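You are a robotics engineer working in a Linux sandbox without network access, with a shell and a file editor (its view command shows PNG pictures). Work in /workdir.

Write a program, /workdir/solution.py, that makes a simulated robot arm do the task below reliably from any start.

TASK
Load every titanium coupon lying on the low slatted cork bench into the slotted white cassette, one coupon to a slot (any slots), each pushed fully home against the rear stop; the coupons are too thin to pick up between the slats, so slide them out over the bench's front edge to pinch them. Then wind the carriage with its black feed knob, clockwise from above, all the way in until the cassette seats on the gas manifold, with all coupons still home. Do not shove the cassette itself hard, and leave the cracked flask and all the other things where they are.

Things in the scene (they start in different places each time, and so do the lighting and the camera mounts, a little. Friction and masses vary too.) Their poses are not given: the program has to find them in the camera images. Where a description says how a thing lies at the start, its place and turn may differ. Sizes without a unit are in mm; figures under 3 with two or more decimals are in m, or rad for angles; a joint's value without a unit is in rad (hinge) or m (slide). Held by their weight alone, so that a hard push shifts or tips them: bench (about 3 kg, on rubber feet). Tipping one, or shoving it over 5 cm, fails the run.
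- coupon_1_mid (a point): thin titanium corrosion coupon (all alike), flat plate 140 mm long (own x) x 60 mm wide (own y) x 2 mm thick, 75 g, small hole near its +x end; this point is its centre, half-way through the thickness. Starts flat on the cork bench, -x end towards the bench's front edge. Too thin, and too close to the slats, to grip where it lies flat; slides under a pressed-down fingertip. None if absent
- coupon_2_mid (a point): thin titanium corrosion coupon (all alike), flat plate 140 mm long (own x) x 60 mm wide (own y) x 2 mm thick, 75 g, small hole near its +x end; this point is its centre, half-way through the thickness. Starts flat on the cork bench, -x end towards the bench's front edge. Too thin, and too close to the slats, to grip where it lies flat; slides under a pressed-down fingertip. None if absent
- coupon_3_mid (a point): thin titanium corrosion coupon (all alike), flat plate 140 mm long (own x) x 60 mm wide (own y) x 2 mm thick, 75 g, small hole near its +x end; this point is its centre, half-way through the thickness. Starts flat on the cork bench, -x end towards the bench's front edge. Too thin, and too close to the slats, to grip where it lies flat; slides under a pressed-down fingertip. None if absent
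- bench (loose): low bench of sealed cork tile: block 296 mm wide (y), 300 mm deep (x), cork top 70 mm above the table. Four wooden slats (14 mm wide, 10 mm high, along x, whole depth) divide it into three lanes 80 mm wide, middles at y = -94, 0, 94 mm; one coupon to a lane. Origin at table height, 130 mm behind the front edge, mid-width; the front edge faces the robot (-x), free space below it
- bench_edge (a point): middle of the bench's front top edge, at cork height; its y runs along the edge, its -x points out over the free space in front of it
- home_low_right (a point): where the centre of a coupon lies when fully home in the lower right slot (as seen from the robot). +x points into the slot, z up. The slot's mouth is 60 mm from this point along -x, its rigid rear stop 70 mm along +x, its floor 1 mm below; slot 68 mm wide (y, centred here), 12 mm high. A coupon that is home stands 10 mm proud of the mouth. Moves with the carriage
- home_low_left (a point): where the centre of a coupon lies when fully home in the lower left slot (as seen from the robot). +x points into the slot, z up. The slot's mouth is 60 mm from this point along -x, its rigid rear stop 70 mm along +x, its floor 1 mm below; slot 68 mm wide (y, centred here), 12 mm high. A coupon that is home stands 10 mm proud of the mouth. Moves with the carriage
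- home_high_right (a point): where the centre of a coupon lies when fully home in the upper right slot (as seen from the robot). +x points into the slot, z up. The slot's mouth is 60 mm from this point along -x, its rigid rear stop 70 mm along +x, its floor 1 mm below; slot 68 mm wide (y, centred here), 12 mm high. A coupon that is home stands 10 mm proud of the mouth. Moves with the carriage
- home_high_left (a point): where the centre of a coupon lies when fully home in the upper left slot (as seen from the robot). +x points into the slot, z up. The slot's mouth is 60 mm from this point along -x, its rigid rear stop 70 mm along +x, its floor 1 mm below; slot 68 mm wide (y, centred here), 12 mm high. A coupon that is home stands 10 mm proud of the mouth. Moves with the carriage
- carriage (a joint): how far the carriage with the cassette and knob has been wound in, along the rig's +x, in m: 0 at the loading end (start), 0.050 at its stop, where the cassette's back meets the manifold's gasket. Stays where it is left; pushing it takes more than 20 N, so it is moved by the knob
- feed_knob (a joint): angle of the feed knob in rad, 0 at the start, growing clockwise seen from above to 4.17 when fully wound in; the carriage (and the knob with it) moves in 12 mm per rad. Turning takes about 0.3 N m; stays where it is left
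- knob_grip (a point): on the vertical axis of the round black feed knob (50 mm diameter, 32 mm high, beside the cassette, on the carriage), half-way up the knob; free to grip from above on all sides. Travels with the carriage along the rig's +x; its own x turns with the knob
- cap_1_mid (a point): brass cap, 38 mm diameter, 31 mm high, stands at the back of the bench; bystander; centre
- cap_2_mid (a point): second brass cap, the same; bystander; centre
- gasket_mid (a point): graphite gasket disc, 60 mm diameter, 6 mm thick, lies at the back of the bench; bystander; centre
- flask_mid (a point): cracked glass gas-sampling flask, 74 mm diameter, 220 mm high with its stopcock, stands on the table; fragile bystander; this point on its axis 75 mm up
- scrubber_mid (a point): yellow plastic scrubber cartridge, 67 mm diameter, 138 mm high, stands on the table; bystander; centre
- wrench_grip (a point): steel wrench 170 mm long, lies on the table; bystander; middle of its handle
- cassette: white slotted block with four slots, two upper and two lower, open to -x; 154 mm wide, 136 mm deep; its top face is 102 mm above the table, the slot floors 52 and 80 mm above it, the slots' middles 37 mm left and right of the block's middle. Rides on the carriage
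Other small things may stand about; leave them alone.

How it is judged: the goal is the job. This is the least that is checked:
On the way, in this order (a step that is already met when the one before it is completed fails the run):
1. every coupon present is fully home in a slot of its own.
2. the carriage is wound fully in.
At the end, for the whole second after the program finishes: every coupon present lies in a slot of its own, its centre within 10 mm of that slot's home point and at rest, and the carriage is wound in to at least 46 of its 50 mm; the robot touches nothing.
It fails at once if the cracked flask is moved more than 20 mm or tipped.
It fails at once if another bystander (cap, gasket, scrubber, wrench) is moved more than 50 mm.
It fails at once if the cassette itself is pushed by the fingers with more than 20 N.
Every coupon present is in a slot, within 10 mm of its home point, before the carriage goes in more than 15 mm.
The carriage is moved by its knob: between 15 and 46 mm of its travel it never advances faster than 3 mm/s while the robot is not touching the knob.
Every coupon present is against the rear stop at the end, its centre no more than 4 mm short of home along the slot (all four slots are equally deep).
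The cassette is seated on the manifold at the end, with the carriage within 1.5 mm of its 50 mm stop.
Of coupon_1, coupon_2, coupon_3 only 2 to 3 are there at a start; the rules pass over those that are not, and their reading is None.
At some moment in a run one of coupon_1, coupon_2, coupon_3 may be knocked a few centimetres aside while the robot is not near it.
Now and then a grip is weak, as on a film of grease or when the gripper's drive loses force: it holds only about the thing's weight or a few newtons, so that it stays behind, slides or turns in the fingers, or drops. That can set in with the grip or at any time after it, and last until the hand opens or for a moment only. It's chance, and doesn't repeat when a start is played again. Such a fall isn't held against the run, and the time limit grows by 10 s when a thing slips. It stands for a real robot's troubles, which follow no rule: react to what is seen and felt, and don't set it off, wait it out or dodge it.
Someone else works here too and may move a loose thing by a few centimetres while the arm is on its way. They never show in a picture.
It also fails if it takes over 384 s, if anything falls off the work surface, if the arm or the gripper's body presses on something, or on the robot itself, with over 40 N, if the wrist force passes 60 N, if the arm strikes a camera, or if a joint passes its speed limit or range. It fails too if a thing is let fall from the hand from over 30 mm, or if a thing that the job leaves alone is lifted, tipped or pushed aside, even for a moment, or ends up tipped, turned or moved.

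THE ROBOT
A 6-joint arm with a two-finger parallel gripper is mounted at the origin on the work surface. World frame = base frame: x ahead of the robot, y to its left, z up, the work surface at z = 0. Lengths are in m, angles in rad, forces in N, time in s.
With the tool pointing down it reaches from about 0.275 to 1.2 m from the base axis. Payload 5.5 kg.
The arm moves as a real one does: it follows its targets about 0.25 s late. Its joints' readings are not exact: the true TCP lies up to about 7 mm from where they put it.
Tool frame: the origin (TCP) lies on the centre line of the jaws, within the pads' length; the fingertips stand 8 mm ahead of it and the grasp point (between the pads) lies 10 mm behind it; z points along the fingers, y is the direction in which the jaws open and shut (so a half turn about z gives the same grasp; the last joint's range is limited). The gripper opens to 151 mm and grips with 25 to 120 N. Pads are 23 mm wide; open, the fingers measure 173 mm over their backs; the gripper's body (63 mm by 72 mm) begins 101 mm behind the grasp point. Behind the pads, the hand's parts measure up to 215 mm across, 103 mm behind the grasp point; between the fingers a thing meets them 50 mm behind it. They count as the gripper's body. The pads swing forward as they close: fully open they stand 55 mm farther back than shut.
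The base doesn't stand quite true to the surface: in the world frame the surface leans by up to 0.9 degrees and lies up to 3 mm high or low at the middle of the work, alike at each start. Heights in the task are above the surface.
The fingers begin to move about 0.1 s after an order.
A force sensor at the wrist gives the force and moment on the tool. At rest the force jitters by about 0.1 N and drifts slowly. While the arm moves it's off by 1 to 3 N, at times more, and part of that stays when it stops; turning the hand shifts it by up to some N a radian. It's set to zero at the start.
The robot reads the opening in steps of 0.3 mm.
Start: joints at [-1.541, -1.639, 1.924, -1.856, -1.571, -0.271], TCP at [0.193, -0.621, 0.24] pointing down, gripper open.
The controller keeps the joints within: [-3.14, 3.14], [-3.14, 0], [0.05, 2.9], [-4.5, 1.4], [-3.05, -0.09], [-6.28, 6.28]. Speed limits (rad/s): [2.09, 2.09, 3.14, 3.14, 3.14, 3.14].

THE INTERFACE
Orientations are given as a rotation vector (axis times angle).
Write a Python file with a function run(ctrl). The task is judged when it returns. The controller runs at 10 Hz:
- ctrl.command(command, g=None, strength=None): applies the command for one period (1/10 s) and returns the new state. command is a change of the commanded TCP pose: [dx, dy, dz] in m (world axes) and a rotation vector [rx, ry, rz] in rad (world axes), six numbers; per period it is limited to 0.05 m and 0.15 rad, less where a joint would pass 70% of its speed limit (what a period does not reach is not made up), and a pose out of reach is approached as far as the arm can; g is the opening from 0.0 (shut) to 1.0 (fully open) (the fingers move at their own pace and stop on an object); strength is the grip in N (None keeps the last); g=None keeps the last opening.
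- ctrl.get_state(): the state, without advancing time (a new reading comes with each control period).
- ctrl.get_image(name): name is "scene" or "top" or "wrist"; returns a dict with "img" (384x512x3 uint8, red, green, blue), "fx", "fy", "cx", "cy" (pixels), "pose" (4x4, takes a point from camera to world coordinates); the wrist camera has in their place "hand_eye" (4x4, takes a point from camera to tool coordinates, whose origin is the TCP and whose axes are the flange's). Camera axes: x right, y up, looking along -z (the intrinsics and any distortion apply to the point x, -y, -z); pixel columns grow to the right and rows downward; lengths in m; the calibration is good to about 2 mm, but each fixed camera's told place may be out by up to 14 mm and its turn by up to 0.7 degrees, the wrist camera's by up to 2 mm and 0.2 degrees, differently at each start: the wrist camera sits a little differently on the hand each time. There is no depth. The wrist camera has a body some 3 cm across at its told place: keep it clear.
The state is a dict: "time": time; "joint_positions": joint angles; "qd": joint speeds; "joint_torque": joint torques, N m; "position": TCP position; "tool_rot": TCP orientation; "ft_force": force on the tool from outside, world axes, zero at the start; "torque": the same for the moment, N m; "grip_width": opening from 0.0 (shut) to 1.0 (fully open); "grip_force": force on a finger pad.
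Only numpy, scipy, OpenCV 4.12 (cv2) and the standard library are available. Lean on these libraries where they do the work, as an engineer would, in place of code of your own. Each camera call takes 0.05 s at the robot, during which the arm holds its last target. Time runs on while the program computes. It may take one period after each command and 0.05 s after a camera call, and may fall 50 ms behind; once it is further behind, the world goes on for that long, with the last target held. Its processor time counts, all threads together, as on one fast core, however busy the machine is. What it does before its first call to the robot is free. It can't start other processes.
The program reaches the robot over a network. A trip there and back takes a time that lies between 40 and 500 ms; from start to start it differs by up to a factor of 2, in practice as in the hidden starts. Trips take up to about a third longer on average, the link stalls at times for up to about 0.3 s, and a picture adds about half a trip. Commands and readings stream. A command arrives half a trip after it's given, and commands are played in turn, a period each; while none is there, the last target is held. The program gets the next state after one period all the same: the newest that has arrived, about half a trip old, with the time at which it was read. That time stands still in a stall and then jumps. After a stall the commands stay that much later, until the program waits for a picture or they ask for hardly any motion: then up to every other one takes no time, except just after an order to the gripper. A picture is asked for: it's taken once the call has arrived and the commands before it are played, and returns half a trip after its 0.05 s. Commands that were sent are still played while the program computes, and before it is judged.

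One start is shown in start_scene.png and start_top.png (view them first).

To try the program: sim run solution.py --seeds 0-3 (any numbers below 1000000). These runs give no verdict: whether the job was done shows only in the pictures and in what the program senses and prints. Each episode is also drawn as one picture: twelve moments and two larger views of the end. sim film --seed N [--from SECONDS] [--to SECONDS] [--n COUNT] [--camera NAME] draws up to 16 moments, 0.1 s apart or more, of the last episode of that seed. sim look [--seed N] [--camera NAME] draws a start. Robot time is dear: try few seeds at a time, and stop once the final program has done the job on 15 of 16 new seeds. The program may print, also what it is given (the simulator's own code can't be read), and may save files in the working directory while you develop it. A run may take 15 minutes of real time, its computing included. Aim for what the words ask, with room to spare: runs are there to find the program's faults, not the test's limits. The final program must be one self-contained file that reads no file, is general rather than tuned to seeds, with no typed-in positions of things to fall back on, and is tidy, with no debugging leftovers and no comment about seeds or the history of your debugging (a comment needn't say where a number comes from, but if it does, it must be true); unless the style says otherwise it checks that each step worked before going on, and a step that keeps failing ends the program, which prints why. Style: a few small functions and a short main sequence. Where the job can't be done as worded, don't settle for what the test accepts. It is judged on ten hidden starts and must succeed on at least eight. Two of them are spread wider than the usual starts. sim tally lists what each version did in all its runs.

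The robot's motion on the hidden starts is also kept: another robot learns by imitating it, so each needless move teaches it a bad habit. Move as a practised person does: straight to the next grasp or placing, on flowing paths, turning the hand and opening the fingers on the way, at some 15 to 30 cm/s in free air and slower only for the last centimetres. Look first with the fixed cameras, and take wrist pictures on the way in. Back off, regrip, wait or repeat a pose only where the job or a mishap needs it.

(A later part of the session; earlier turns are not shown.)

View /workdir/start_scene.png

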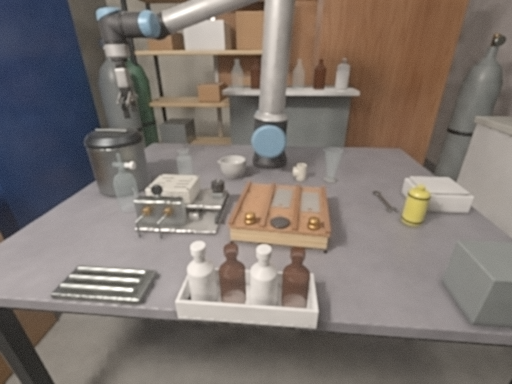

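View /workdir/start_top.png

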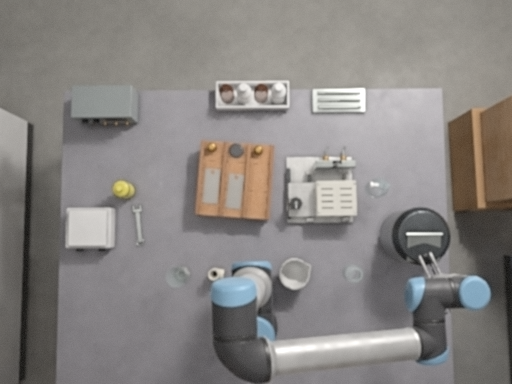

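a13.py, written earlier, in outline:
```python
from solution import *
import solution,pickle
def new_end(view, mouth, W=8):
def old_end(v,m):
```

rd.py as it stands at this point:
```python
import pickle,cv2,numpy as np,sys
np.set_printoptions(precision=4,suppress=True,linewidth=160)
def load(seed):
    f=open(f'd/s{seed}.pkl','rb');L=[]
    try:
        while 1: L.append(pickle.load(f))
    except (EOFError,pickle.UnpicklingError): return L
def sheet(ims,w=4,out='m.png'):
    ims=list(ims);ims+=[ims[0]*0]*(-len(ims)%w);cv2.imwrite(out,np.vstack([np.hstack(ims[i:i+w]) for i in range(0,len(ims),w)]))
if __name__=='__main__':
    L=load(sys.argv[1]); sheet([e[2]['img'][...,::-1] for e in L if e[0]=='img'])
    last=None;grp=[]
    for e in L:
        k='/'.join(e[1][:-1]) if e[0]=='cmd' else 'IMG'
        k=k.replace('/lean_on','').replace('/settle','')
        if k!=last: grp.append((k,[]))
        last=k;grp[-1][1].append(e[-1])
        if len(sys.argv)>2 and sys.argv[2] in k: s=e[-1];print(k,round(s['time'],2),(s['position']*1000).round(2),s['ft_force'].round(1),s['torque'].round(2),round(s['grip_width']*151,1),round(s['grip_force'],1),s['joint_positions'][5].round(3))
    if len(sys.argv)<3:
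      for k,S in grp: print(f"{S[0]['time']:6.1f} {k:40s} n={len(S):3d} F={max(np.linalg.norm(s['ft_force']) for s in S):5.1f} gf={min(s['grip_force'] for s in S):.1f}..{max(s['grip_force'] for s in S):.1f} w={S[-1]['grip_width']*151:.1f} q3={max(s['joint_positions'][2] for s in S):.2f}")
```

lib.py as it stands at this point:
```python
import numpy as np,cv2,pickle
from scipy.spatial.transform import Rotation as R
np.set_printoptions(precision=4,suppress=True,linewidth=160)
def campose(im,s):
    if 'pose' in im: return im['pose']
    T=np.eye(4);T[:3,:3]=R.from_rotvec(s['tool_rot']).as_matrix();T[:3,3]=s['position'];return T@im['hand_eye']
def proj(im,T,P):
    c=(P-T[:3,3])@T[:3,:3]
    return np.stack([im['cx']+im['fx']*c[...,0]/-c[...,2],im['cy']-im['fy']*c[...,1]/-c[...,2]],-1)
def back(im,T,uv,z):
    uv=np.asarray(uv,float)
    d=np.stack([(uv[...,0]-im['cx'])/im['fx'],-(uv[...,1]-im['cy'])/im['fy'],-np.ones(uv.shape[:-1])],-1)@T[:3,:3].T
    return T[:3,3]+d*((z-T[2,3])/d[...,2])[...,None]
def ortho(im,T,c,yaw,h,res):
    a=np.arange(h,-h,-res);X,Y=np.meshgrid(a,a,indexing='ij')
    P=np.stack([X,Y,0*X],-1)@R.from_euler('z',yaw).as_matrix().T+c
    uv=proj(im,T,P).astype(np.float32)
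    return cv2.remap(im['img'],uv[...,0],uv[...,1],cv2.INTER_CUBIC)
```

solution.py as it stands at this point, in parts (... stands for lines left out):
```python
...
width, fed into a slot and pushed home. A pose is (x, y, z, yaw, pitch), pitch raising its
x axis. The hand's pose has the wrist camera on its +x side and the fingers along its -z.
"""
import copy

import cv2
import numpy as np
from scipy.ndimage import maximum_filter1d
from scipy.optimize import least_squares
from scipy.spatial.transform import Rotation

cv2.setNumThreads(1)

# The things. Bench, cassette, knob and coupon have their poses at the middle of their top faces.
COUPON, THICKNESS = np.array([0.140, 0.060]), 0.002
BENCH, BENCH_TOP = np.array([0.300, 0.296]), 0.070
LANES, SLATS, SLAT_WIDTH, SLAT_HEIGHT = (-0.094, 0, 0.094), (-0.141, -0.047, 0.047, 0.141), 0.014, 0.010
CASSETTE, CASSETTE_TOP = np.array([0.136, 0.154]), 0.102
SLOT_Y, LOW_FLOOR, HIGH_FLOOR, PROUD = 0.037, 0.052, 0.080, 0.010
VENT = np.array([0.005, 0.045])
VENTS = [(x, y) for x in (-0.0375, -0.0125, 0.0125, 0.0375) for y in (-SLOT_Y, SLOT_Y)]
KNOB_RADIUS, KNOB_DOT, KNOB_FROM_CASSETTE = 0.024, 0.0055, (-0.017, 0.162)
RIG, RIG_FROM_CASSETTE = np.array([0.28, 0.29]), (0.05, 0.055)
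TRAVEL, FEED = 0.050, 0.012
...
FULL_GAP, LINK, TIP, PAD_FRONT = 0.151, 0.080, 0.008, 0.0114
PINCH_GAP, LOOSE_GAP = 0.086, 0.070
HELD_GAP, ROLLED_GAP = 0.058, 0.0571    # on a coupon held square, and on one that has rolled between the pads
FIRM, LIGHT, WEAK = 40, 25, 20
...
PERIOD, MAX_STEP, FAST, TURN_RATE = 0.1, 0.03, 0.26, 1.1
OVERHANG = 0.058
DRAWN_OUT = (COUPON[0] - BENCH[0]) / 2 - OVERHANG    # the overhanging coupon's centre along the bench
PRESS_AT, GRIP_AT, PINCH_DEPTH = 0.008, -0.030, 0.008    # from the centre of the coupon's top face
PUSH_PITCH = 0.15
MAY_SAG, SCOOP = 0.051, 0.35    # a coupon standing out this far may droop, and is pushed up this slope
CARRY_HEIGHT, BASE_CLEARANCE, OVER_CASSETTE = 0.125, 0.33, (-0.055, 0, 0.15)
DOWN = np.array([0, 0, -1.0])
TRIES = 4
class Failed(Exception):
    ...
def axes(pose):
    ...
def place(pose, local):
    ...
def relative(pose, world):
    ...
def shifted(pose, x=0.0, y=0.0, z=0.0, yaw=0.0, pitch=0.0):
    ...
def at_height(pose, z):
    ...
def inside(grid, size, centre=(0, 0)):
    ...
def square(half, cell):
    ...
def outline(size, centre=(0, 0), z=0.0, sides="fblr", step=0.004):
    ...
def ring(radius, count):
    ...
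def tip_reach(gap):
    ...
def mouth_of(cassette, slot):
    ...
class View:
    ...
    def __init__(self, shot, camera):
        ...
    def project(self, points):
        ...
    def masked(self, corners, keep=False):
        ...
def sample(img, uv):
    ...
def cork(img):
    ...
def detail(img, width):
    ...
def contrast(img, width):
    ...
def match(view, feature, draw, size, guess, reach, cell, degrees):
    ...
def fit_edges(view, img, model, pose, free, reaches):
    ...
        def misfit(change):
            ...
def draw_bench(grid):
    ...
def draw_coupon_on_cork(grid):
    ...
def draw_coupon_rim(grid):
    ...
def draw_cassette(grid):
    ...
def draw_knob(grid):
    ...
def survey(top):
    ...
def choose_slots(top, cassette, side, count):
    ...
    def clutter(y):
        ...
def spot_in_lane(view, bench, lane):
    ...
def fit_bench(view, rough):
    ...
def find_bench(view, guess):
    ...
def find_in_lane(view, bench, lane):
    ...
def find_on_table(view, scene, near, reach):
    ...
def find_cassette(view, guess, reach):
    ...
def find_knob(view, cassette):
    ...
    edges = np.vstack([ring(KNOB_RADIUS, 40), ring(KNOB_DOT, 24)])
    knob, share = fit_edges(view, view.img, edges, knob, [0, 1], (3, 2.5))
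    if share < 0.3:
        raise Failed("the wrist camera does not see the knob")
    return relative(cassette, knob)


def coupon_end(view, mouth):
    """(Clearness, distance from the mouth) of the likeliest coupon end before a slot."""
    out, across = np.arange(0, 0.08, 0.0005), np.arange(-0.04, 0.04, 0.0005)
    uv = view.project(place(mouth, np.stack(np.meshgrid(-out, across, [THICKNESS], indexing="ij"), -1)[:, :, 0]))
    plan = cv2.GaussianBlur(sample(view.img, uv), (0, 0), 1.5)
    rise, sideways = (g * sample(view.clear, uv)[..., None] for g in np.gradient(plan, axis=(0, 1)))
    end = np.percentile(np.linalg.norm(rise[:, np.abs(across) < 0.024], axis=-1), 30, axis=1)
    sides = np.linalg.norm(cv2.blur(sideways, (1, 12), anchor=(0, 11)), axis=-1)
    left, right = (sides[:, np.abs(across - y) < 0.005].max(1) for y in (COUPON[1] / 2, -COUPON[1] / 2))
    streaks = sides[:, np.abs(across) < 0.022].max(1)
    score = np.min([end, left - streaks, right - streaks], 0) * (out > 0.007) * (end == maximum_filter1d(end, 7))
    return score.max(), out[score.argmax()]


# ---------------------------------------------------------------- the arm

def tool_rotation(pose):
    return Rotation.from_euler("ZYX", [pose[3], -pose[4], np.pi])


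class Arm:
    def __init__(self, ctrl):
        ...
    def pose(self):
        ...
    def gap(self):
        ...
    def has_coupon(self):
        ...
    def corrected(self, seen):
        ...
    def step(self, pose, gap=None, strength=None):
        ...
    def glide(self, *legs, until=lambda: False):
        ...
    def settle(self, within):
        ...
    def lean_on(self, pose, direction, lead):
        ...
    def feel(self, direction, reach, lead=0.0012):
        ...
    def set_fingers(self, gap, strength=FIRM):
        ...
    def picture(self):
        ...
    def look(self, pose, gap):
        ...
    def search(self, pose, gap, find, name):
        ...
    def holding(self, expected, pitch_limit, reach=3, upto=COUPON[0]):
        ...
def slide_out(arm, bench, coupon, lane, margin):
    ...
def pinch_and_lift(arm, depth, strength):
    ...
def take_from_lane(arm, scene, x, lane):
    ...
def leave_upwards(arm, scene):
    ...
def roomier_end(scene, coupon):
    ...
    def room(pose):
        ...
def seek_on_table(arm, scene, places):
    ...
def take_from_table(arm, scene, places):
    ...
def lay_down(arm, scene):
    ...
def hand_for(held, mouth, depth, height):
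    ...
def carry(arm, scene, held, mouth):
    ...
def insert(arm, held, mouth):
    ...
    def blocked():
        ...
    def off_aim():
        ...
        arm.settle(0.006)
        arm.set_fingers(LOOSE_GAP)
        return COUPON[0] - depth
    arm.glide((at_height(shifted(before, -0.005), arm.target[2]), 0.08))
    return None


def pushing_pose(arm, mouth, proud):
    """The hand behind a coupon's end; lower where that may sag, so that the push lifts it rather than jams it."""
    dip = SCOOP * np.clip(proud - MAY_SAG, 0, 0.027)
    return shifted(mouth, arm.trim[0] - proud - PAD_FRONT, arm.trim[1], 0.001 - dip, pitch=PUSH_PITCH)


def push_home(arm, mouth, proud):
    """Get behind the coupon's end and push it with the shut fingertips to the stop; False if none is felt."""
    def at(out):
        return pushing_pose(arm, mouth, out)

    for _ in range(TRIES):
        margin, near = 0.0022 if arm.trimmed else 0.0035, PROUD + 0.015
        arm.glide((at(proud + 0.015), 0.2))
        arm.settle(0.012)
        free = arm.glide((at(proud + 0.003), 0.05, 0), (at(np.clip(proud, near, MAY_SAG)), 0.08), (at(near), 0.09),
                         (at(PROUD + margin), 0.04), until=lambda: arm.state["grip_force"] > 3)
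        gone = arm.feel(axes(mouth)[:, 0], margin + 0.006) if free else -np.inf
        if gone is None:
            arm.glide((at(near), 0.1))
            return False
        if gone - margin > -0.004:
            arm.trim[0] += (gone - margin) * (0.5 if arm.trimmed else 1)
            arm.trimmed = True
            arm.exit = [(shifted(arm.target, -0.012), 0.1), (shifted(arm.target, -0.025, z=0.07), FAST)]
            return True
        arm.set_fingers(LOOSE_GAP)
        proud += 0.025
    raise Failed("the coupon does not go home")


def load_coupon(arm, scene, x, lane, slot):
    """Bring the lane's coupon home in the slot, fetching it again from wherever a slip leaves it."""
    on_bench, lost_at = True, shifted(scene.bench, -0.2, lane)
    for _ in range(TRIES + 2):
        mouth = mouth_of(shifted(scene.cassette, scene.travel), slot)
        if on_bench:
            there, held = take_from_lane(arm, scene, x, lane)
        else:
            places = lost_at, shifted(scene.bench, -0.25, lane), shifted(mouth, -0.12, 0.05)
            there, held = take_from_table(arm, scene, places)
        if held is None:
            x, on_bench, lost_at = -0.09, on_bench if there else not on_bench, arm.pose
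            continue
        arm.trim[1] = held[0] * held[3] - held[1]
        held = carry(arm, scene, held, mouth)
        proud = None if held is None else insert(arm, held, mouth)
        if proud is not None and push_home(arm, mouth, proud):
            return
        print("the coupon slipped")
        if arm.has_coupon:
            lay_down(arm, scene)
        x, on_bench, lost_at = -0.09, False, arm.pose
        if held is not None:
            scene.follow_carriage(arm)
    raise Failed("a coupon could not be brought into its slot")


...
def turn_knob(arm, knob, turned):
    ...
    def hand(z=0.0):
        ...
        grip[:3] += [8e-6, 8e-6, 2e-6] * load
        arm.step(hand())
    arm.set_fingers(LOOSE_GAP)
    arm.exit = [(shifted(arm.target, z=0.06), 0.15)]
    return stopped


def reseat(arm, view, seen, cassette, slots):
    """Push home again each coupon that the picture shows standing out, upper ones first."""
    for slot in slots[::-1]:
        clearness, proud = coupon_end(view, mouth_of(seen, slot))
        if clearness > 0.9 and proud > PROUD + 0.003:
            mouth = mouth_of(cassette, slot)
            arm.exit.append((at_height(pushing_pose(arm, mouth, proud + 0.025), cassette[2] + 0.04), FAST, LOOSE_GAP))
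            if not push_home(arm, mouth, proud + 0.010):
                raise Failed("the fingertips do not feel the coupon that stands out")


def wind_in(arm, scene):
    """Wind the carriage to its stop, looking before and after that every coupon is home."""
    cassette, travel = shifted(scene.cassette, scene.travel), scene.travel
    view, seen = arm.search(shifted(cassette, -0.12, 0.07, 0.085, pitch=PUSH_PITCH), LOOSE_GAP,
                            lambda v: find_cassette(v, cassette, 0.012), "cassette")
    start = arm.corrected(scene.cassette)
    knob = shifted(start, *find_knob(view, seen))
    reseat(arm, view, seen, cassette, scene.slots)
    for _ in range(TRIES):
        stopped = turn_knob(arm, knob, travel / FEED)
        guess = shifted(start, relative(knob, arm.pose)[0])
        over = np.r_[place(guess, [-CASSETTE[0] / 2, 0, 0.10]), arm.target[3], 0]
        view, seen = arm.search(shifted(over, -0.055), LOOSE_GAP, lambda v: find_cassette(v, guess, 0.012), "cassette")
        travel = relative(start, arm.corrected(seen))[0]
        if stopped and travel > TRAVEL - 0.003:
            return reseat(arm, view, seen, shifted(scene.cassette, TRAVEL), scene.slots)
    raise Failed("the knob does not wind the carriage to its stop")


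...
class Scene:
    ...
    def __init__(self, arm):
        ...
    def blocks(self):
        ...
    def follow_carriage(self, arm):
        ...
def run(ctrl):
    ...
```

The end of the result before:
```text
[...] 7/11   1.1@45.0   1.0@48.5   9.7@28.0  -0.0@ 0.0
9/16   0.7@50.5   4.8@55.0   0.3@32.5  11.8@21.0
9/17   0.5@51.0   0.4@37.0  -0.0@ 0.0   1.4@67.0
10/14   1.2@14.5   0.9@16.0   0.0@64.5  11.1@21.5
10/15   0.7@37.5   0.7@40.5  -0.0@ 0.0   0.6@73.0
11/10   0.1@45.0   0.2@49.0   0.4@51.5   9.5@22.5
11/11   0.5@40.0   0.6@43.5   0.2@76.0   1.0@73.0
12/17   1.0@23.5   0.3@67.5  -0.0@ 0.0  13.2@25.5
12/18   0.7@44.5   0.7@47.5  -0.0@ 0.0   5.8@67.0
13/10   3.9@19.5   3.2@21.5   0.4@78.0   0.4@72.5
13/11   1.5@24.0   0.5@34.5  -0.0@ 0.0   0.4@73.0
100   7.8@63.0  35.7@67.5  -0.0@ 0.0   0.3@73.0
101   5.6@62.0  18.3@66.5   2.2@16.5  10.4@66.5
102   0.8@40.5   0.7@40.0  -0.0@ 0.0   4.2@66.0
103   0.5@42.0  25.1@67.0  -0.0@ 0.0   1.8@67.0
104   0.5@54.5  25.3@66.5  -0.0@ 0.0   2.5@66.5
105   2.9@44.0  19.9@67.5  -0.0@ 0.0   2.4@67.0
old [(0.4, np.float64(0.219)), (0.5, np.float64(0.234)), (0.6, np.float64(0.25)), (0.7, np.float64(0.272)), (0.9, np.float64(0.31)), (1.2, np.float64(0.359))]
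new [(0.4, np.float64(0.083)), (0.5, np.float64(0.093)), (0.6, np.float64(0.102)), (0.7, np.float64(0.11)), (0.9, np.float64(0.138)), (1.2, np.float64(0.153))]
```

```bash
cd /workdir && cat > a14.py <<'E'
from a13 import *
from scipy.ndimage import median_filter
def ev(view, mouth, pct=35):
    out, across = np.arange(0, 0.07, 0.0005), np.arange(-0.042, 0.042, 0.0005)
    uv = view.project(place(mouth, np.stack(np.meshgrid(-out, across, [THICKNESS], indexing="ij"), -1)[:, :, 0]))
    rise = np.gradient(cv2.GaussianBlur(sample(view.img, uv), (0, 0), sigmaX=4, sigmaY=1.2), axis=0)
    sharp = np.linalg.norm(rise - median_filter(rise, (13, 1, 1)), axis=-1) * sample(view.clear, uv)
    within = sharp[:, np.abs(across) < 0.026]
    flanks = maximum_filter1d(np.maximum(sharp[:, 0], sharp[:, -1]), 5)
    end = np.percentile(within, pct, axis=1)
    stray = (end - 3*flanks.clip(0.4)+1.2) * (out > 0.0134)*(end == maximum_filter1d(end, 9))
    return np.median(within,axis=1)[np.abs(out - PROUD) < 0.0031].max(), stray.max(), out[stray.argmax()]
if __name__=='__main__':
  S=[]
  for n,v,c in D:
    r=[ev(v,mouth_of(c,(y,f))) for y in(.037,-.037) for f in(.08,.052)]
    print(f'{n:6}',' |'.join(f'{h:5.1f} {a:5.1f}@{b*1000:4.1f}' for h,a,b in r))
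    for y in(.037,-.037):
      for proud in(.016,.022,.03,.04,.055):
        for g in(1,1.2):
          m=mouth_of(c,(y,.08)); S.append(ev(paste(v,m,proud,g),m)[:2])
  S=np.array(S); print([(t,(S[:,1]<t).mean().round(3)) for t in(.4,.5,.6,.7,.9,1.2)], np.percentile(S[:,0],[50,99,100]))
E
python3 a14.py
```

```text
0/10    15.4  -0.0@ 0.0 | 14.0   0.2@62.5 | 13.4   0.2@59.0 | 12.1   0.7@39.5
0/11     8.8   0.1@57.0 |  7.4   0.2@64.0 |  4.5   0.4@51.0 |  4.5   1.1@55.0
1/20    11.4   0.2@58.0 |  9.8   0.2@45.5 |  8.3   1.5@16.5 | 10.9   1.1@18.5
1/21     4.3   0.4@27.5 |  4.0   0.2@46.0 |  3.6   0.5@24.5 |  3.2   0.8@56.5
3/21     4.5   3.1@32.5 |  4.2   2.0@35.5 |  4.1   0.2@49.0 |  1.8   2.8@19.5
3/22     2.4   0.4@23.0 |  2.0   4.0@35.5 |  2.0   0.1@68.0 |  1.7   0.3@69.5
3/23     6.2   4.0@33.5 |  5.5   3.5@36.0 |  1.2   0.3@35.0 |  1.2   0.3@39.0
5/10     8.4   0.2@44.0 |  7.5   0.1@59.5 |  7.7   0.2@51.5 |  6.8   2.3@18.5
5/11     4.3   0.2@20.0 |  4.0   0.5@25.5 |  4.5   0.5@48.0 |  4.1   0.2@41.0
6/16     6.0   0.0@ 0.0 |  5.2   0.0@42.5 |  5.2  -0.0@ 0.0 |  4.0   0.0@57.5
6/17     4.1   1.1@23.5 |  3.9   0.4@25.0 |  3.2   0.6@52.0 |  2.9   1.0@55.5
7/10     6.1  -0.0@ 0.0 |  5.4   0.3@45.5 |  7.6   0.6@17.5 |  7.7   0.6@19.5
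7/11     3.3   0.6@24.0 |  3.1   0.2@63.5 |  2.5   7.7@28.0 |  1.1   0.4@38.0
9/16     0.8   4.9@50.5 |  0.9   2.3@55.0 | 12.8   0.3@55.5 | 12.8   0.2@31.5
9/17     1.1   0.1@34.0 |  1.1   0.3@25.5 |  2.7   1.9@53.0 |  2.3   2.1@57.0
10/14   11.2   0.2@67.0 | 10.3   0.1@65.0 |  7.8   0.5@36.0 |  7.5   0.5@34.5
10/15    3.1   0.2@29.5 |  2.9   0.1@54.0 |  2.8   2.3@52.5 |  2.6   0.4@38.0
11/10    5.6   0.1@45.5 |  5.1   0.2@56.5 |  3.7   0.3@53.5 |  3.5  -0.0@ 0.0
11/11    1.0   0.6@23.5 |  1.0   0.2@38.5 |  1.6   0.4@52.0 |  1.7   0.2@55.5
12/17    3.0   0.0@ 0.0 |  2.6   0.0@ 0.0 |  9.9   0.2@35.0 |  8.7   2.5@22.5
12/18    2.9   0.2@23.5 |  2.5   0.3@25.5 | 12.1   0.5@52.5 |  9.6   1.7@55.5
13/10    8.8   0.2@67.5 |  8.3  -0.0@ 0.0 |  4.0   0.3@50.5 |  2.5   0.3@40.0
13/11    7.2   0.8@23.5 |  6.4   0.2@49.5 |  4.3   2.1@51.5 |  4.0   1.7@55.5
100      2.5   0.5@23.5 |  2.2   0.7@24.5 |  1.7   0.5@24.5 |  1.7   0.8@58.0
101      4.6   0.6@24.0 |  4.9   0.6@25.0 |  0.9  10.3@24.5 |  0.7   5.3@25.5
102      4.3   0.2@23.5 |  4.1   0.2@25.0 | 13.6   0.3@24.5 | 13.0   0.2@49.5
103      8.0   0.1@35.5 |  7.3   0.1@45.0 |  4.6   0.3@35.5 |  4.7   0.9@54.0
104      9.2   0.9@24.0 |  8.5   0.9@25.0 |  8.6   0.9@55.0 |  8.0   1.6@58.5
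105      2.9   0.7@24.0 |  2.8   0.5@63.5 |  1.4   0.2@17.0 |  1.3   0.4@56.0
[(0.4, np.float64(0.167)), (0.5, np.float64(0.183)), (0.6, np.float64(0.21)), (0.7, np.float64(0.222)), (0.9, np.float64(0.247)), (1.2, np.float64(0.271))] [0.27230701 0.35388469 0.38418525]
```

```bash
cd /workdir && cat > a14.py <<'E'
from a13 import *
from scipy.ndimage import median_filter
import sys
PCT,FL=float(sys.argv[1]),float(sys.argv[2])
def ev(view, mouth):
    out, across = np.arange(0, 0.07, 0.0005), np.arange(-0.042, 0.042, 0.0005)
    uv = view.project(place(mouth, np.stack(np.meshgrid(-out, across, [THICKNESS], indexing="ij"), -1)[:, :, 0]))
    plan = cv2.GaussianBlur(sample(view.img, uv), (0, 0), 1.2)
    clear = cv2.erode(sample(view.clear, uv), np.ones((9, 9)))
    rise, sideways = np.gradient(plan, axis=(0, 1))
    cross = np.linalg.norm(cv2.blur(rise - median_filter(rise, (13, 1, 1)), (13, 1)), axis=-1) * clear
    along = np.linalg.norm(cv2.blur(sideways, (1, 8), anchor=(0, 7)), axis=-1) * clear
    middle = np.abs(across) < 0.024
    end = np.percentile(cross[:, middle], PCT, axis=1)
    flanks = maximum_filter1d(cross[:, [0, -1]].max(1), 5)
    side = along[:, np.abs(np.abs(across) - COUPON[1] / 2) < 0.004].max(1) - along[:, middle].max(1)
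    stray = np.minimum(end - FL*flanks, side) * (out > 0.0134)
    return np.median(cross[:,middle],axis=1)[np.abs(out - PROUD) < 0.0031].max(), stray.max(), out[stray.argmax()]
if __name__=='__main__':
  S=[]
  for n,v,c in D:
    r=[ev(v,mouth_of(c,(y,f))) for y in(.037,-.037) for f in(.08,.052)]
    print(f'{n:6}',' |'.join(f'{h:5.1f} {a:5.1f}@{b*1000:4.1f}' for h,a,b in r))
    for y in(.037,-.037):
      for proud in(.016,.022,.03,.04,.055):
        for g in(1,1.2):
          m=mouth_of(c,(y,.08)); S.append(ev(paste(v,m,proud,g),m)[:2]+(proud,))
  S=np.array(S); print([(t,(S[S[:,2]>.025,1]<t).mean().round(3),(S[S[:,2]<.025,1]<t).mean().round(3)) for t in(.4,.5,.6,.7,.9,1.2)], np.percentile(S[:,0],[50,99,100]))
E
python3 a14.py 30 1.2
```

```text
0/10    15.5   0.0@ 0.0 | 14.1   0.0@ 0.0 | 13.6   0.0@ 0.0 | 12.2   0.6@18.5
0/11     8.8   0.0@ 0.0 |  7.6   0.0@ 0.0 |  4.4   0.0@ 0.0 |  4.2   0.9@55.0
1/20    12.5   0.0@ 0.0 | 10.2  -0.0@ 0.0 |  8.2   0.0@ 0.0 | 11.3   1.0@18.5
1/21     4.5   0.0@ 0.0 |  4.0  -0.0@ 0.0 |  3.3   0.0@ 0.0 |  3.2   0.3@56.5
3/21     4.8   2.4@32.0 |  4.4   3.2@35.5 |  4.1   1.1@16.0 |  1.8   1.5@19.5
3/22     2.3   4.6@32.5 |  2.0   6.2@35.5 |  1.8   0.2@37.5 |  1.4   0.0@42.5
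3/23     6.3   0.0@ 0.0 |  5.5   2.7@36.0 |  1.5  -0.0@ 0.0 |  1.3   0.1@57.0
5/10     8.4   0.0@ 0.0 |  7.7   0.0@ 0.0 |  7.8   0.0@ 0.0 |  6.9  -0.0@ 0.0
5/11     4.3   0.1@59.0 |  4.0   0.1@25.5 |  4.4  -0.0@ 0.0 |  3.9  -0.0@ 0.0
6/16     5.9   0.0@ 0.0 |  5.1   0.0@ 0.0 |  5.0   0.0@ 0.0 |  4.1   0.3@18.0
6/17     4.2   0.1@24.0 |  3.8   0.2@25.0 |  3.4   0.0@ 0.0 |  2.9   1.7@65.0
7/10     6.0   0.2@32.0 |  5.4   0.7@34.5 |  8.4   0.0@ 0.0 |  7.8   1.1@13.5
7/11     3.2   0.0@ 0.0 |  3.1   0.5@13.5 |  2.8   7.6@28.0 |  1.1   0.1@54.5
9/16     0.8   0.2@54.5 |  0.9   3.9@55.0 | 13.3   0.0@ 0.0 | 12.5   5.7@21.5
9/17     1.1  -0.0@ 0.0 |  1.0  -0.0@ 0.0 |  2.3  -0.0@ 0.0 |  2.2   1.7@57.0
10/14   11.6   0.1@34.0 | 10.2   0.0@37.0 |  7.7   0.0@ 0.0 |  7.4   2.1@19.0
10/15    3.1   0.1@23.0 |  2.9   0.0@25.0 |  2.9   0.0@ 0.0 |  2.5   1.3@57.0
11/10    5.6   0.0@ 0.0 |  5.0   0.0@ 0.0 |  3.8   0.0@ 0.0 |  3.4   1.3@17.0
11/11    0.9  -0.0@ 0.0 |  0.9  -0.0@ 0.0 |  1.8  -0.0@ 0.0 |  2.1   0.6@64.5
12/17    2.9   0.6@23.5 |  2.6  -0.0@ 0.0 | 10.1  -0.0@ 0.0 |  8.6   2.9@22.5
12/18    2.9  -0.0@ 0.0 |  2.5  -0.0@ 0.0 | 12.2  -0.0@ 0.0 | 10.0   1.1@63.5
13/10    8.6   1.1@19.5 |  8.6   3.4@21.5 |  3.2   0.0@ 0.0 |  2.6  -0.0@ 0.0
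13/11    7.0   0.1@13.5 |  6.1   0.0@ 0.0 |  4.1   0.0@ 0.0 |  4.1   1.0@55.5
100      2.4   0.8@60.0 |  2.3   1.8@64.5 |  1.7  -0.0@ 0.0 |  1.6   0.3@38.0
101      4.8   0.0@ 0.0 |  5.0   0.0@ 0.0 |  1.0   8.7@24.0 |  0.7   1.1@55.0
102      4.3   0.3@23.5 |  4.0   0.1@69.0 | 14.2   0.0@ 0.0 | 12.7   1.1@63.0
103      8.0   0.0@ 0.0 |  7.3   0.4@64.5 |  4.5  -0.0@ 0.0 |  4.3   0.6@54.0
104      9.4   0.0@51.0 |  8.7   0.0@ 0.0 |  8.9   0.0@ 0.0 |  7.9   1.8@55.5
105      2.7   0.5@24.0 |  2.6   0.0@ 0.0 |  1.4  -0.0@ 0.0 |  1.3   0.1@56.0
[(0.4, np.float64(0.118), np.float64(0.241)), (0.5, np.float64(0.126), np.float64(0.259)), (0.6, np.float64(0.138), np.float64(0.284)), (0.7, np.float64(0.152), np.float64(0.302)), (0.9, np.float64(0.172), np.float64(0.336)), (1.2, np.float64(0.198), np.float64(0.384))] [0.27418847 0.38534923 0.44393909]
```

```bash
cd /workdir && sed -i 's/def ev(view, mouth):/def ev(view, mouth, y):/; s/np.abs(np.abs(across) - COUPON\[1\] \/ 2) < 0.004/np.abs(across + np.sign(y)*COUPON[1] \/ 2) < 0.005/; s/ev(v,mouth_of(c,(y,f)))/ev(v,mouth_of(c,(y,f)),y)/; s/g),m)\[:2\]/g),m,y)[:2]/' a14.py && python3 a14.py 30 1.2; python3 a14.py 30 0 | tail -31
```

```text
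0/10    15.5   0.0@ 0.0 | 14.1   0.0@ 0.0 | 13.6   0.0@ 0.0 | 12.2  -0.0@ 0.0
0/11     8.8   0.0@ 0.0 |  7.6   0.0@ 0.0 |  4.4   0.0@ 0.0 |  4.2   0.0@ 0.0
1/20    12.5   0.0@ 0.0 | 10.2  -0.0@ 0.0 |  8.2   0.0@ 0.0 | 11.3   0.0@ 0.0
1/21     4.5   0.0@ 0.0 |  4.0  -0.0@ 0.0 |  3.3   0.0@ 0.0 |  3.2   0.0@ 0.0
3/21     4.8  -0.0@ 0.0 |  4.4   3.2@35.5 |  4.1   1.1@16.0 |  1.8   1.3@14.0
3/22     2.3   4.6@32.5 |  2.0   6.2@35.5 |  1.8  -0.0@ 0.0 |  1.4   0.0@42.5
3/23     6.3  -0.0@ 0.0 |  5.5   2.7@36.0 |  1.5  -0.0@ 0.0 |  1.3  -0.0@ 0.0
5/10     8.4   0.0@ 0.0 |  7.7   0.0@ 0.0 |  7.8   0.0@ 0.0 |  6.9  -0.0@ 0.0
5/11     4.3   0.1@59.0 |  4.0   0.0@61.0 |  4.4  -0.0@ 0.0 |  3.9  -0.0@ 0.0
6/16     5.9   0.0@ 0.0 |  5.1   0.0@ 0.0 |  5.0   0.0@ 0.0 |  4.1  -0.0@ 0.0
6/17     4.2   0.1@67.5 |  3.8  -0.0@ 0.0 |  3.4   0.0@ 0.0 |  2.9   0.0@ 0.0
7/10     6.0   0.0@ 0.0 |  5.4   0.0@ 0.0 |  8.4   0.0@ 0.0 |  7.8   0.0@ 0.0
7/11     3.2   0.0@ 0.0 |  3.1   0.0@ 0.0 |  2.8   7.6@28.0 |  1.1  -0.0@ 0.0
9/16     0.8   0.2@54.5 |  0.9   3.9@55.0 | 13.3  -0.0@ 0.0 | 12.5   0.0@ 0.0
9/17     1.1  -0.0@ 0.0 |  1.0  -0.0@ 0.0 |  2.3  -0.0@ 0.0 |  2.2   0.0@ 0.0
10/14   11.6   0.1@34.0 | 10.2   0.0@37.0 |  7.7   0.0@ 0.0 |  7.4  -0.0@ 0.0
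10/15    3.1   0.0@ 0.0 |  2.9   0.0@ 0.0 |  2.9   0.0@ 0.0 |  2.5   0.0@ 0.0
11/10    5.6   0.0@ 0.0 |  5.0   0.0@ 0.0 |  3.8   0.0@ 0.0 |  3.4  -0.0@ 0.0
11/11    0.9  -0.0@ 0.0 |  0.9  -0.0@ 0.0 |  1.8  -0.0@ 0.0 |  2.1  -0.0@ 0.0
12/17    2.9   0.6@23.5 |  2.6  -0.0@ 0.0 | 10.1  -0.0@ 0.0 |  8.6   0.0@ 0.0
12/18    2.9  -0.0@ 0.0 |  2.5  -0.0@ 0.0 | 12.2  -0.0@ 0.0 | 10.0  -0.0@ 0.0
13/10    8.6   0.0@ 0.0 |  8.6   0.0@ 0.0 |  3.2  -0.0@ 0.0 |  2.6  -0.0@ 0.0
13/11    7.0   0.1@13.5 |  6.1   0.0@ 0.0 |  4.1   0.0@ 0.0 |  4.1   0.0@ 0.0
100      2.4   1.1@60.0 |  2.3   1.8@64.5 |  1.7  -0.0@ 0.0 |  1.6  -0.0@ 0.0
101      4.8   0.0@ 0.0 |  5.0   0.0@ 0.0 |  1.0   8.7@24.0 |  0.7   0.1@56.5
102      4.3   0.2@62.5 |  4.0   0.1@69.0 | 14.2  -0.0@ 0.0 | 12.7  -0.0@ 0.0
103      8.0   0.0@ 0.0 |  7.3   0.6@64.5 |  4.5  -0.0@ 0.0 |  4.3  -0.0@ 0.0
104      9.4   0.0@51.0 |  8.7   0.0@ 0.0 |  8.9   0.0@ 0.0 |  7.9  -0.0@ 0.0
105      2.7   0.0@ 0.0 |  2.6   0.0@ 0.0 |  1.4  -0.0@ 0.0 |  1.3  -0.0@ 0.0
[(0.4, np.float64(0.121), np.float64(0.297)), (0.5, np.float64(0.138), np.float64(0.306)), (0.6, np.float64(0.152), np.float64(0.336)), (0.7, np.float64(0.17), np.float64(0.362)), (0.9, np.float64(0.195), np.float64(0.388)), (1.2, np.float64(0.227), np.float64(0.44))] [0.27418847 0.38534923 0.44393909]
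0/10    15.5   0.3@32.5 | 14.1   0.8@14.0 | 13.6   0.2@55.0 | 12.2   0.1@51.5
0/11     8.8   0.0@ 0.0 |  7.6   0.0@ 0.0 |  4.4   0.0@ 0.0 |  4.2   0.0@ 0.0
1/20    12.5   0.2@37.5 | 10.2   0.3@40.5 |  8.2   0.2@35.5 | 11.3   0.3@39.0
1/21     4.5   0.6@24.5 |  4.0   0.6@26.0 |  3.3   0.0@ 0.0 |  3.2   0.0@ 0.0
3/21     4.8   0.1@62.0 |  4.4   5.1@35.5 |  4.1   2.6@16.0 |  1.8   2.9@14.0
3/22     2.3   8.7@32.5 |  2.0   8.6@35.5 |  1.8   0.3@55.5 |  1.4   0.3@48.0
3/23     6.3   0.3@58.5 |  5.5   3.2@36.0 |  1.5  -0.0@ 0.0 |  1.3  -0.0@ 0.0
5/10     8.4   0.3@27.5 |  7.7   0.1@30.0 |  7.8   0.2@58.0 |  6.9   0.2@35.5
5/11     4.3   1.9@61.5 |  4.0   1.8@66.5 |  4.4  -0.0@ 0.0 |  3.9  -0.0@ 0.0
6/16     5.9   0.5@24.0 |  5.1   0.3@42.5 |  5.0   0.5@26.0 |  4.1   0.2@26.0
6/17     4.2   0.5@67.0 |  3.8   0.2@26.5 |  3.4   0.0@ 0.0 |  2.9   0.0@ 0.0
7/10     6.0   0.1@15.0 |  5.4   0.1@16.5 |  8.4   0.2@46.5 |  7.8   0.0@61.0
7/11     3.2   0.2@65.5 |  3.1   0.0@ 0.0 |  2.8   8.9@28.0 |  1.1  -0.0@ 0.0
9/16     0.8   0.3@55.0 |  0.9   5.1@55.0 | 13.3   0.4@34.0 | 12.5   0.3@37.0
9/17     1.1   0.2@13.5 |  1.0   0.4@25.5 |  2.3  -0.0@ 0.0 |  2.2   0.0@ 0.0
10/14   11.6   0.6@24.0 | 10.2   0.7@14.0 |  7.7   0.2@63.5 |  7.4   0.9@23.0
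10/15    3.1   0.4@58.5 |  2.9   0.0@ 0.0 |  2.9   0.0@ 0.0 |  2.5   0.0@ 0.0
11/10    5.6   1.1@21.5 |  5.0   1.2@22.5 |  3.8   0.3@34.0 |  3.4   0.4@37.0
11/11    0.9   0.9@60.0 |  0.9   0.5@65.0 |  1.8  -0.0@ 0.0 |  2.1   0.0@ 0.0
12/17    2.9   1.4@22.5 |  2.6   0.7@25.0 | 10.1   0.1@54.0 |  8.6   0.2@37.5
12/18    2.9   0.4@65.5 |  2.5   0.1@69.5 | 12.2  -0.0@ 0.0 | 10.0  -0.0@ 0.0
13/10    8.6   0.3@63.0 |  8.6   0.3@26.5 |  3.2   0.1@69.0 |  2.6   0.0@43.5
13/11    7.0   0.7@15.5 |  6.1   0.6@16.0 |  4.1   0.0@ 0.0 |  4.1   0.0@ 0.0
100      2.4   1.8@60.0 |  2.3   1.9@64.0 |  1.7   0.0@ 0.0 |  1.6   0.0@ 0.0
101      4.8   0.2@14.5 |  5.0   0.1@15.0 |  1.0   9.3@24.0 |  0.7   0.7@57.0
102      4.3   0.7@61.5 |  4.0   0.2@68.0 | 14.2  -0.0@ 0.0 | 12.7  -0.0@ 0.0
103      8.0   0.2@24.5 |  7.3   0.6@64.5 |  4.5   0.0@ 0.0 |  4.3   0.0@ 0.0
104      9.4   0.1@50.0 |  8.7   0.0@ 0.0 |  8.9   0.0@ 0.0 |  7.9  -0.0@ 0.0
105      2.7   0.5@64.0 |  2.6   0.3@69.0 |  1.4   0.0@ 0.0 |  1.3  -0.0@ 0.0
[(0.4, np.float64(0.029), np.float64(0.03)), (0.5, np.float64(0.043), np.float64(0.047)), (0.6, np.float64(0.057), np.float64(0.06)), (0.7, np.float64(0.072), np.float64(0.069)), (0.9, np.float64(0.089), np.float64(0.086)), (1.2, np.float64(0.138), np.float64(0.159))] [0.27418847 0.38534923 0.44393909]
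```

```bash
cd /workdir && for f in 0.3 0.6; do python3 a14.py 30 $f | python3 -c "
import sys,re
for l in sys.stdin:
    if l[0]=='[': print(l.replace('np.float64',''));continue
    h=[(i,m) for i,m in enumerate(re.findall(r'(-?[\d.]+)@ ?([\d.]+)',l)) if float(m[0])>=.7]
    if h: print(l[:6],h)
"; done
```

```text
3/21   [(1, ('4.7', '35.5')), (2, ('2.3', '16.0')), (3, ('2.9', '14.0'))]
3/22   [(0, ('7.7', '32.5')), (1, ('8.0', '35.5'))]
3/23   [(1, ('3.1', '36.0'))]
5/11   [(0, ('1.9', '61.5')), (1, ('1.8', '66.5'))]
7/11   [(2, ('8.6', '28.0'))]
9/16   [(1, ('5.1', '55.0'))]
11/10  [(0, ('1.1', '21.5')), (1, ('1.2', '22.5'))]
12/17  [(0, ('1.4', '22.5')), (1, ('0.7', '25.0'))]
100    [(0, ('1.8', '60.0')), (1, ('1.9', '64.0'))]
101    [(2, ('9.1', '24.0'))]
102    [(0, ('0.7', '61.5'))]
[(0.4, (0.055), (0.065)), (0.5, (0.06), (0.082)), (0.6, (0.078), (0.108)), (0.7, (0.086), (0.129)), (0.9, (0.103), (0.164)), (1.2, (0.164), (0.237))] [0.27418847 0.38534923 0.44393909]

3/21   [(1, ('4.2', '35.5')), (2, ('1.9', '16.0')), (3, ('2.4', '14.0'))]
3/22   [(0, ('6.7', '32.5')), (1, ('7.4', '35.5'))]
3/23   [(1, ('2.9', '36.0'))]
5/11   [(0, ('1.9', '62.0')), (1, ('1.8', '66.5'))]
7/11   [(2, ('8.2', '28.0'))]
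9/16   [(1, ('4.7', '55.0'))]
11/10  [(0, ('0.9', '20.5')), (1, ('1.2', '22.5'))]
12/17  [(0, ('1.0', '23.0')), (1, ('0.7', '25.5'))]
100    [(0, ('1.8', '60.0')), (1, ('1.8', '64.5'))]
101    [(2, ('9.0', '24.0'))]
102    [(0, ('0.7', '62.0'))]
[(0.4, (0.066), (0.134)), (0.5, (0.089), (0.155)), (0.6, (0.095), (0.181)), (0.7, (0.109), (0.194)), (0.9, (0.138), (0.246)), (1.2, (0.193), (0.328))] [0.27418847 0.38534923 0.44393909]
```

```bash
cd /workdir && python3 - <<'E'
from solution import *
from rd import load,sheet
from lib import campose
L=load(5); I=[e for e in L if e[0]=='img']; V=[View(e[2],campose(e[2],e[3])) for e in I]
_,rough,cs=survey(V[0]); c=find_cassette(V[1],rough,.06)
m=mouth_of(c,(0,0))
rows=[]
for k in (5,9,10,11):
  ims=[]
  for h in (.015,.025,.035,.045):
    g=np.stack(np.meshgrid(np.arange(.01,-.04,-.0002),np.arange(-.015,-.085,-.0002),[h],indexing='ij'),-1)[:,:,0]
    im=sample(V[k].img,V[k].project(place(m,g)))[...,::-1].astype(np.uint8).copy()
    im[::50]=(0,0,255); im[:,::50]=(0,0,255); ims.append(im)
  rows+=ims; print(k,relative(m,V[k].camera[:3,3]))
sheet(rows,4)
E
```

View /workdir/m.png

```text
5 [-0.001   0.0289  0.2932]
9 [-0.0075 -0.0439  0.295 ]
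10 [0.0012 0.0608 0.4121]
11 [0.0459 0.0327 0.4167]
```

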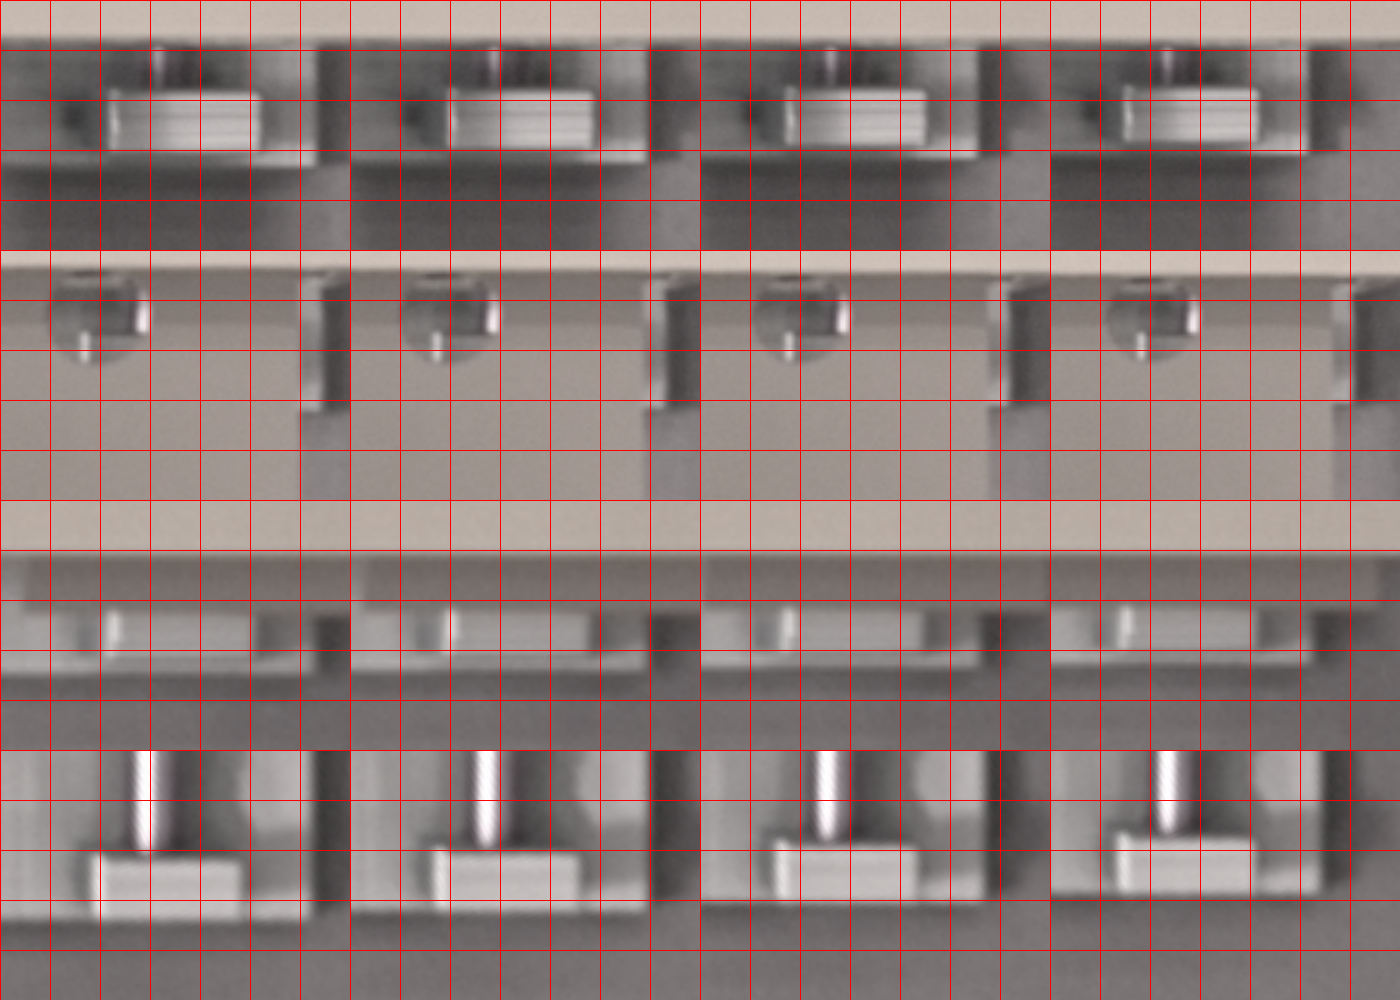

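```bash
cd /workdir && python3 - <<'E'
s=open('solution.py').read()
def rep(a,b):
    global s
    assert s.count(a)==1,(s.count(a),a)
    s=s.replace(a,b)
a=s.index('def coupon_end'); b=s.index('# ---------------------------------------------------------------- the arm')
s=s[:a]+'''def looks_home(view, cassette, slot):
    """Whether, from above, an edge shows where a coupon that is home ends, and no coupon's corner farther out."""
    out, across = np.arange(0, 0.07, 0.0005), np.arange(-0.04, 0.04, 0.0005)
    grid = np.stack(np.meshgrid(-out, across, [THICKNESS], indexing="ij"), -1)[:, :, 0]
    uv = view.project(place(mouth_of(cassette, slot), grid))
    clear = cv2.erode(sample(view.clear, uv), np.ones((9, 9)))
    outwards, sideways = np.gradient(cv2.GaussianBlur(sample(view.img, uv), (0, 0), 1.2), axis=(0, 1))
    ends = clear * np.linalg.norm(cv2.blur(outwards - median_filter(outwards, (13, 1, 1)), (13, 1)), axis=-1)
    sides = clear * np.linalg.norm(cv2.blur(sideways, (1, 8), anchor=(0, 7)), axis=-1)
    middle, inner_side = np.abs(across) < 0.024, np.abs(across + np.sign(slot[0]) * COUPON[1] / 2) < 0.005
    corner = np.minimum(np.percentile(ends[:, middle], 30, axis=1), sides[:, inner_side].max(1) - sides[:, middle].max(1))
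    at_home = np.abs(out - PROUD) < 0.0032
    stands_out = ~at_home & (out > PROUD) & (corner > np.where(out < 0.058, 1.2, 2.5))  # the rig's edge lies far out
    return np.median(ends[at_home][:, middle], axis=1).max() > 0.75 and not stands_out.any()


'''+s[b:]
rep('''    corner = np.minimum(np.percentile(ends[:, middle], 30, axis=1), sides[:, inner_side].max(1) - sides[:, middle].max(1))
''','''    side = sides[:, inner_side].max(1) - sides[:, middle].max(1)
    corner = np.minimum(np.percentile(ends[:, middle], 30, axis=1), side)
''')
rep('import maximum_filter1d','import median_filter')
rep('''def pushing_pose(arm, mouth, proud):
    """The hand behind a coupon's end; lower where that may sag, so that the push lifts it rather than jams it."""
    dip = SCOOP * np.clip(proud - MAY_SAG, 0, 0.027)
    return shifted(mouth, arm.trim[0] - proud - PAD_FRONT, arm.trim[1], 0.001 - dip, pitch=PUSH_PITCH)


def push_home(arm, mouth, proud):
    """Get behind the coupon's end and push it with the shut fingertips to the stop; False if none is felt."""
    def at(out):
        return pushing_pose(arm, mouth, out)
''','''def pushing_pose(arm, mouth, proud):
    return shifted(mouth, arm.trim[0] - proud - PAD_FRONT, arm.trim[1], 0.001, pitch=PUSH_PITCH)


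def push_home(arm, mouth, proud, scoop=0.0):
    """Get behind the coupon's end and push it with the shut fingertips to the stop; False if none is felt.

    Beginning up a slope of scoop lifts a drooping coupon, which a level push would jam.
    """
    def at(out):
        return shifted(pushing_pose(arm, mouth, out), z=-scoop * np.clip(out - MAY_SAG, 0, 0.027))
''')
rep('push_home(arm, mouth, proud):\n            return','push_home(arm, mouth, proud, SCOOP):\n            return')
a=s.index('def reseat'); b=s.index('def wind_in')
s=s[:a]+'''def reseat(arm, view, seen, cassette, slots):
    """Push home again each coupon that the picture does not show to be home, upper ones first."""
    for slot in slots[::-1]:
        if not looks_home(view, seen, slot):
            print("a coupon does not look home")
            mouth = mouth_of(cassette, slot)
            arm.exit.append((at_height(pushing_pose(arm, mouth, 0.08), cassette[2] + 0.04), FAST, LOOSE_GAP))
            if not push_home(arm, mouth, 0.06):
                raise Failed("a coupon is missing from its slot")


'''+s[b:]
open('solution.py','w').write(s)
E
awk 'length>120' solution.py; python3 - <<'E'
from solution import *
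import pickle,time
for n,v,c in pickle.load(open('ends.pkl','rb')):
    t=time.time(); r=[bool(looks_home(v,c,(y,f))) for y in(.037,-.037) for f in(.08,.052)]
    if not all(r): print(n,r,time.time()-t)
E
sed -i 's/coupon_end/looks_home/' dbg.py
sim run solution.py --seeds 101,106-110 | tee v2.txt
```

```text
3/21 [True, False, False, False] 0.06917905807495117
3/22 [False, False, True, True] 0.07172822952270508
3/23 [True, False, True, True] 0.06982851028442383
7/11 [True, True, False, True] 0.09211039543151855
9/16 [True, False, True, True] 0.09787297248840332
11/10 [True, False, True, True] 0.06991076469421387
12/17 [False, True, True, True] 0.06960463523864746
101 [True, True, False, False] 0.08524131774902344
seed 101: ran (73.6 s, 0.63 s of it while the program computed)
  peaks (forces smoothed over 0.04 s; joint_speed as a share of its limit): {'wrist_N': 16.64, 'joint_speed': 0.4}; upsets: ['coupon_2 knocked at 61.6 s']
  printed:
    a coupon does not look home
    done: 2 coupons home, carriage wound in
seed 106: ran (60.67 s, 0.4 s of it while the program computed)
  peaks (forces smoothed over 0.04 s; joint_speed as a share of its limit): {'wrist_N': 15.63, 'joint_speed': 0.36}; upsets: ['coupon_1 knocked at 57.3 s']
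  printed:
    done: 2 coupons home, carriage wound in
seed 107: ran (114.66 s, 1.06 s of it while the program computed)
  peaks (forces smoothed over 0.04 s; joint_speed as a share of its limit): {'wrist_N': 17.56, 'joint_speed': 0.39}; upsets: ['coupon_2 knocked at 54.8 s']
  printed:
    the coupon slipped
    a coupon does not look home
    done: 3 coupons home, carriage wound in
seed 108: ran (85.03 s, 0.68 s of it while the program computed)
  peaks (forces smoothed over 0.04 s; joint_speed as a share of its limit): {'wrist_N': 18.89, 'joint_speed': 0.37}; upsets: ['coupon_2 knocked at 57.6 s']
  printed:
    done: 3 coupons home, carriage wound in
seed 109: ran (86.04 s, 0.68 s of it while the program computed)
  peaks (forces smoothed over 0.04 s; joint_speed as a share of its limit): {'wrist_N': 23.04, 'joint_speed': 0.36}
  printed:
    done: 3 coupons home, carriage wound in
seed 110: ran (70.14 s, 0.63 s of it while the program computed)
  peaks (forces smoothed over 0.04 s; joint_speed as a share of its limit): {'wrist_N': 16.8, 'joint_speed': 0.36}
  printed:
    done: 2 coupons home, carriage wound in
seed 101 drawn, picture: /workdir/pics/film_41_101.png
seed 106 drawn, picture: /workdir/pics/film_41_106.png
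seed 107 drawn, picture: /workdir/pics/film_41_107.png
seed 108 drawn, picture: /workdir/pics/film_41_108.png
seed 109 drawn, picture: /workdir/pics/film_41_109.png
seed 110 drawn, picture: /workdir/pics/film_41_110.png
6 run
```

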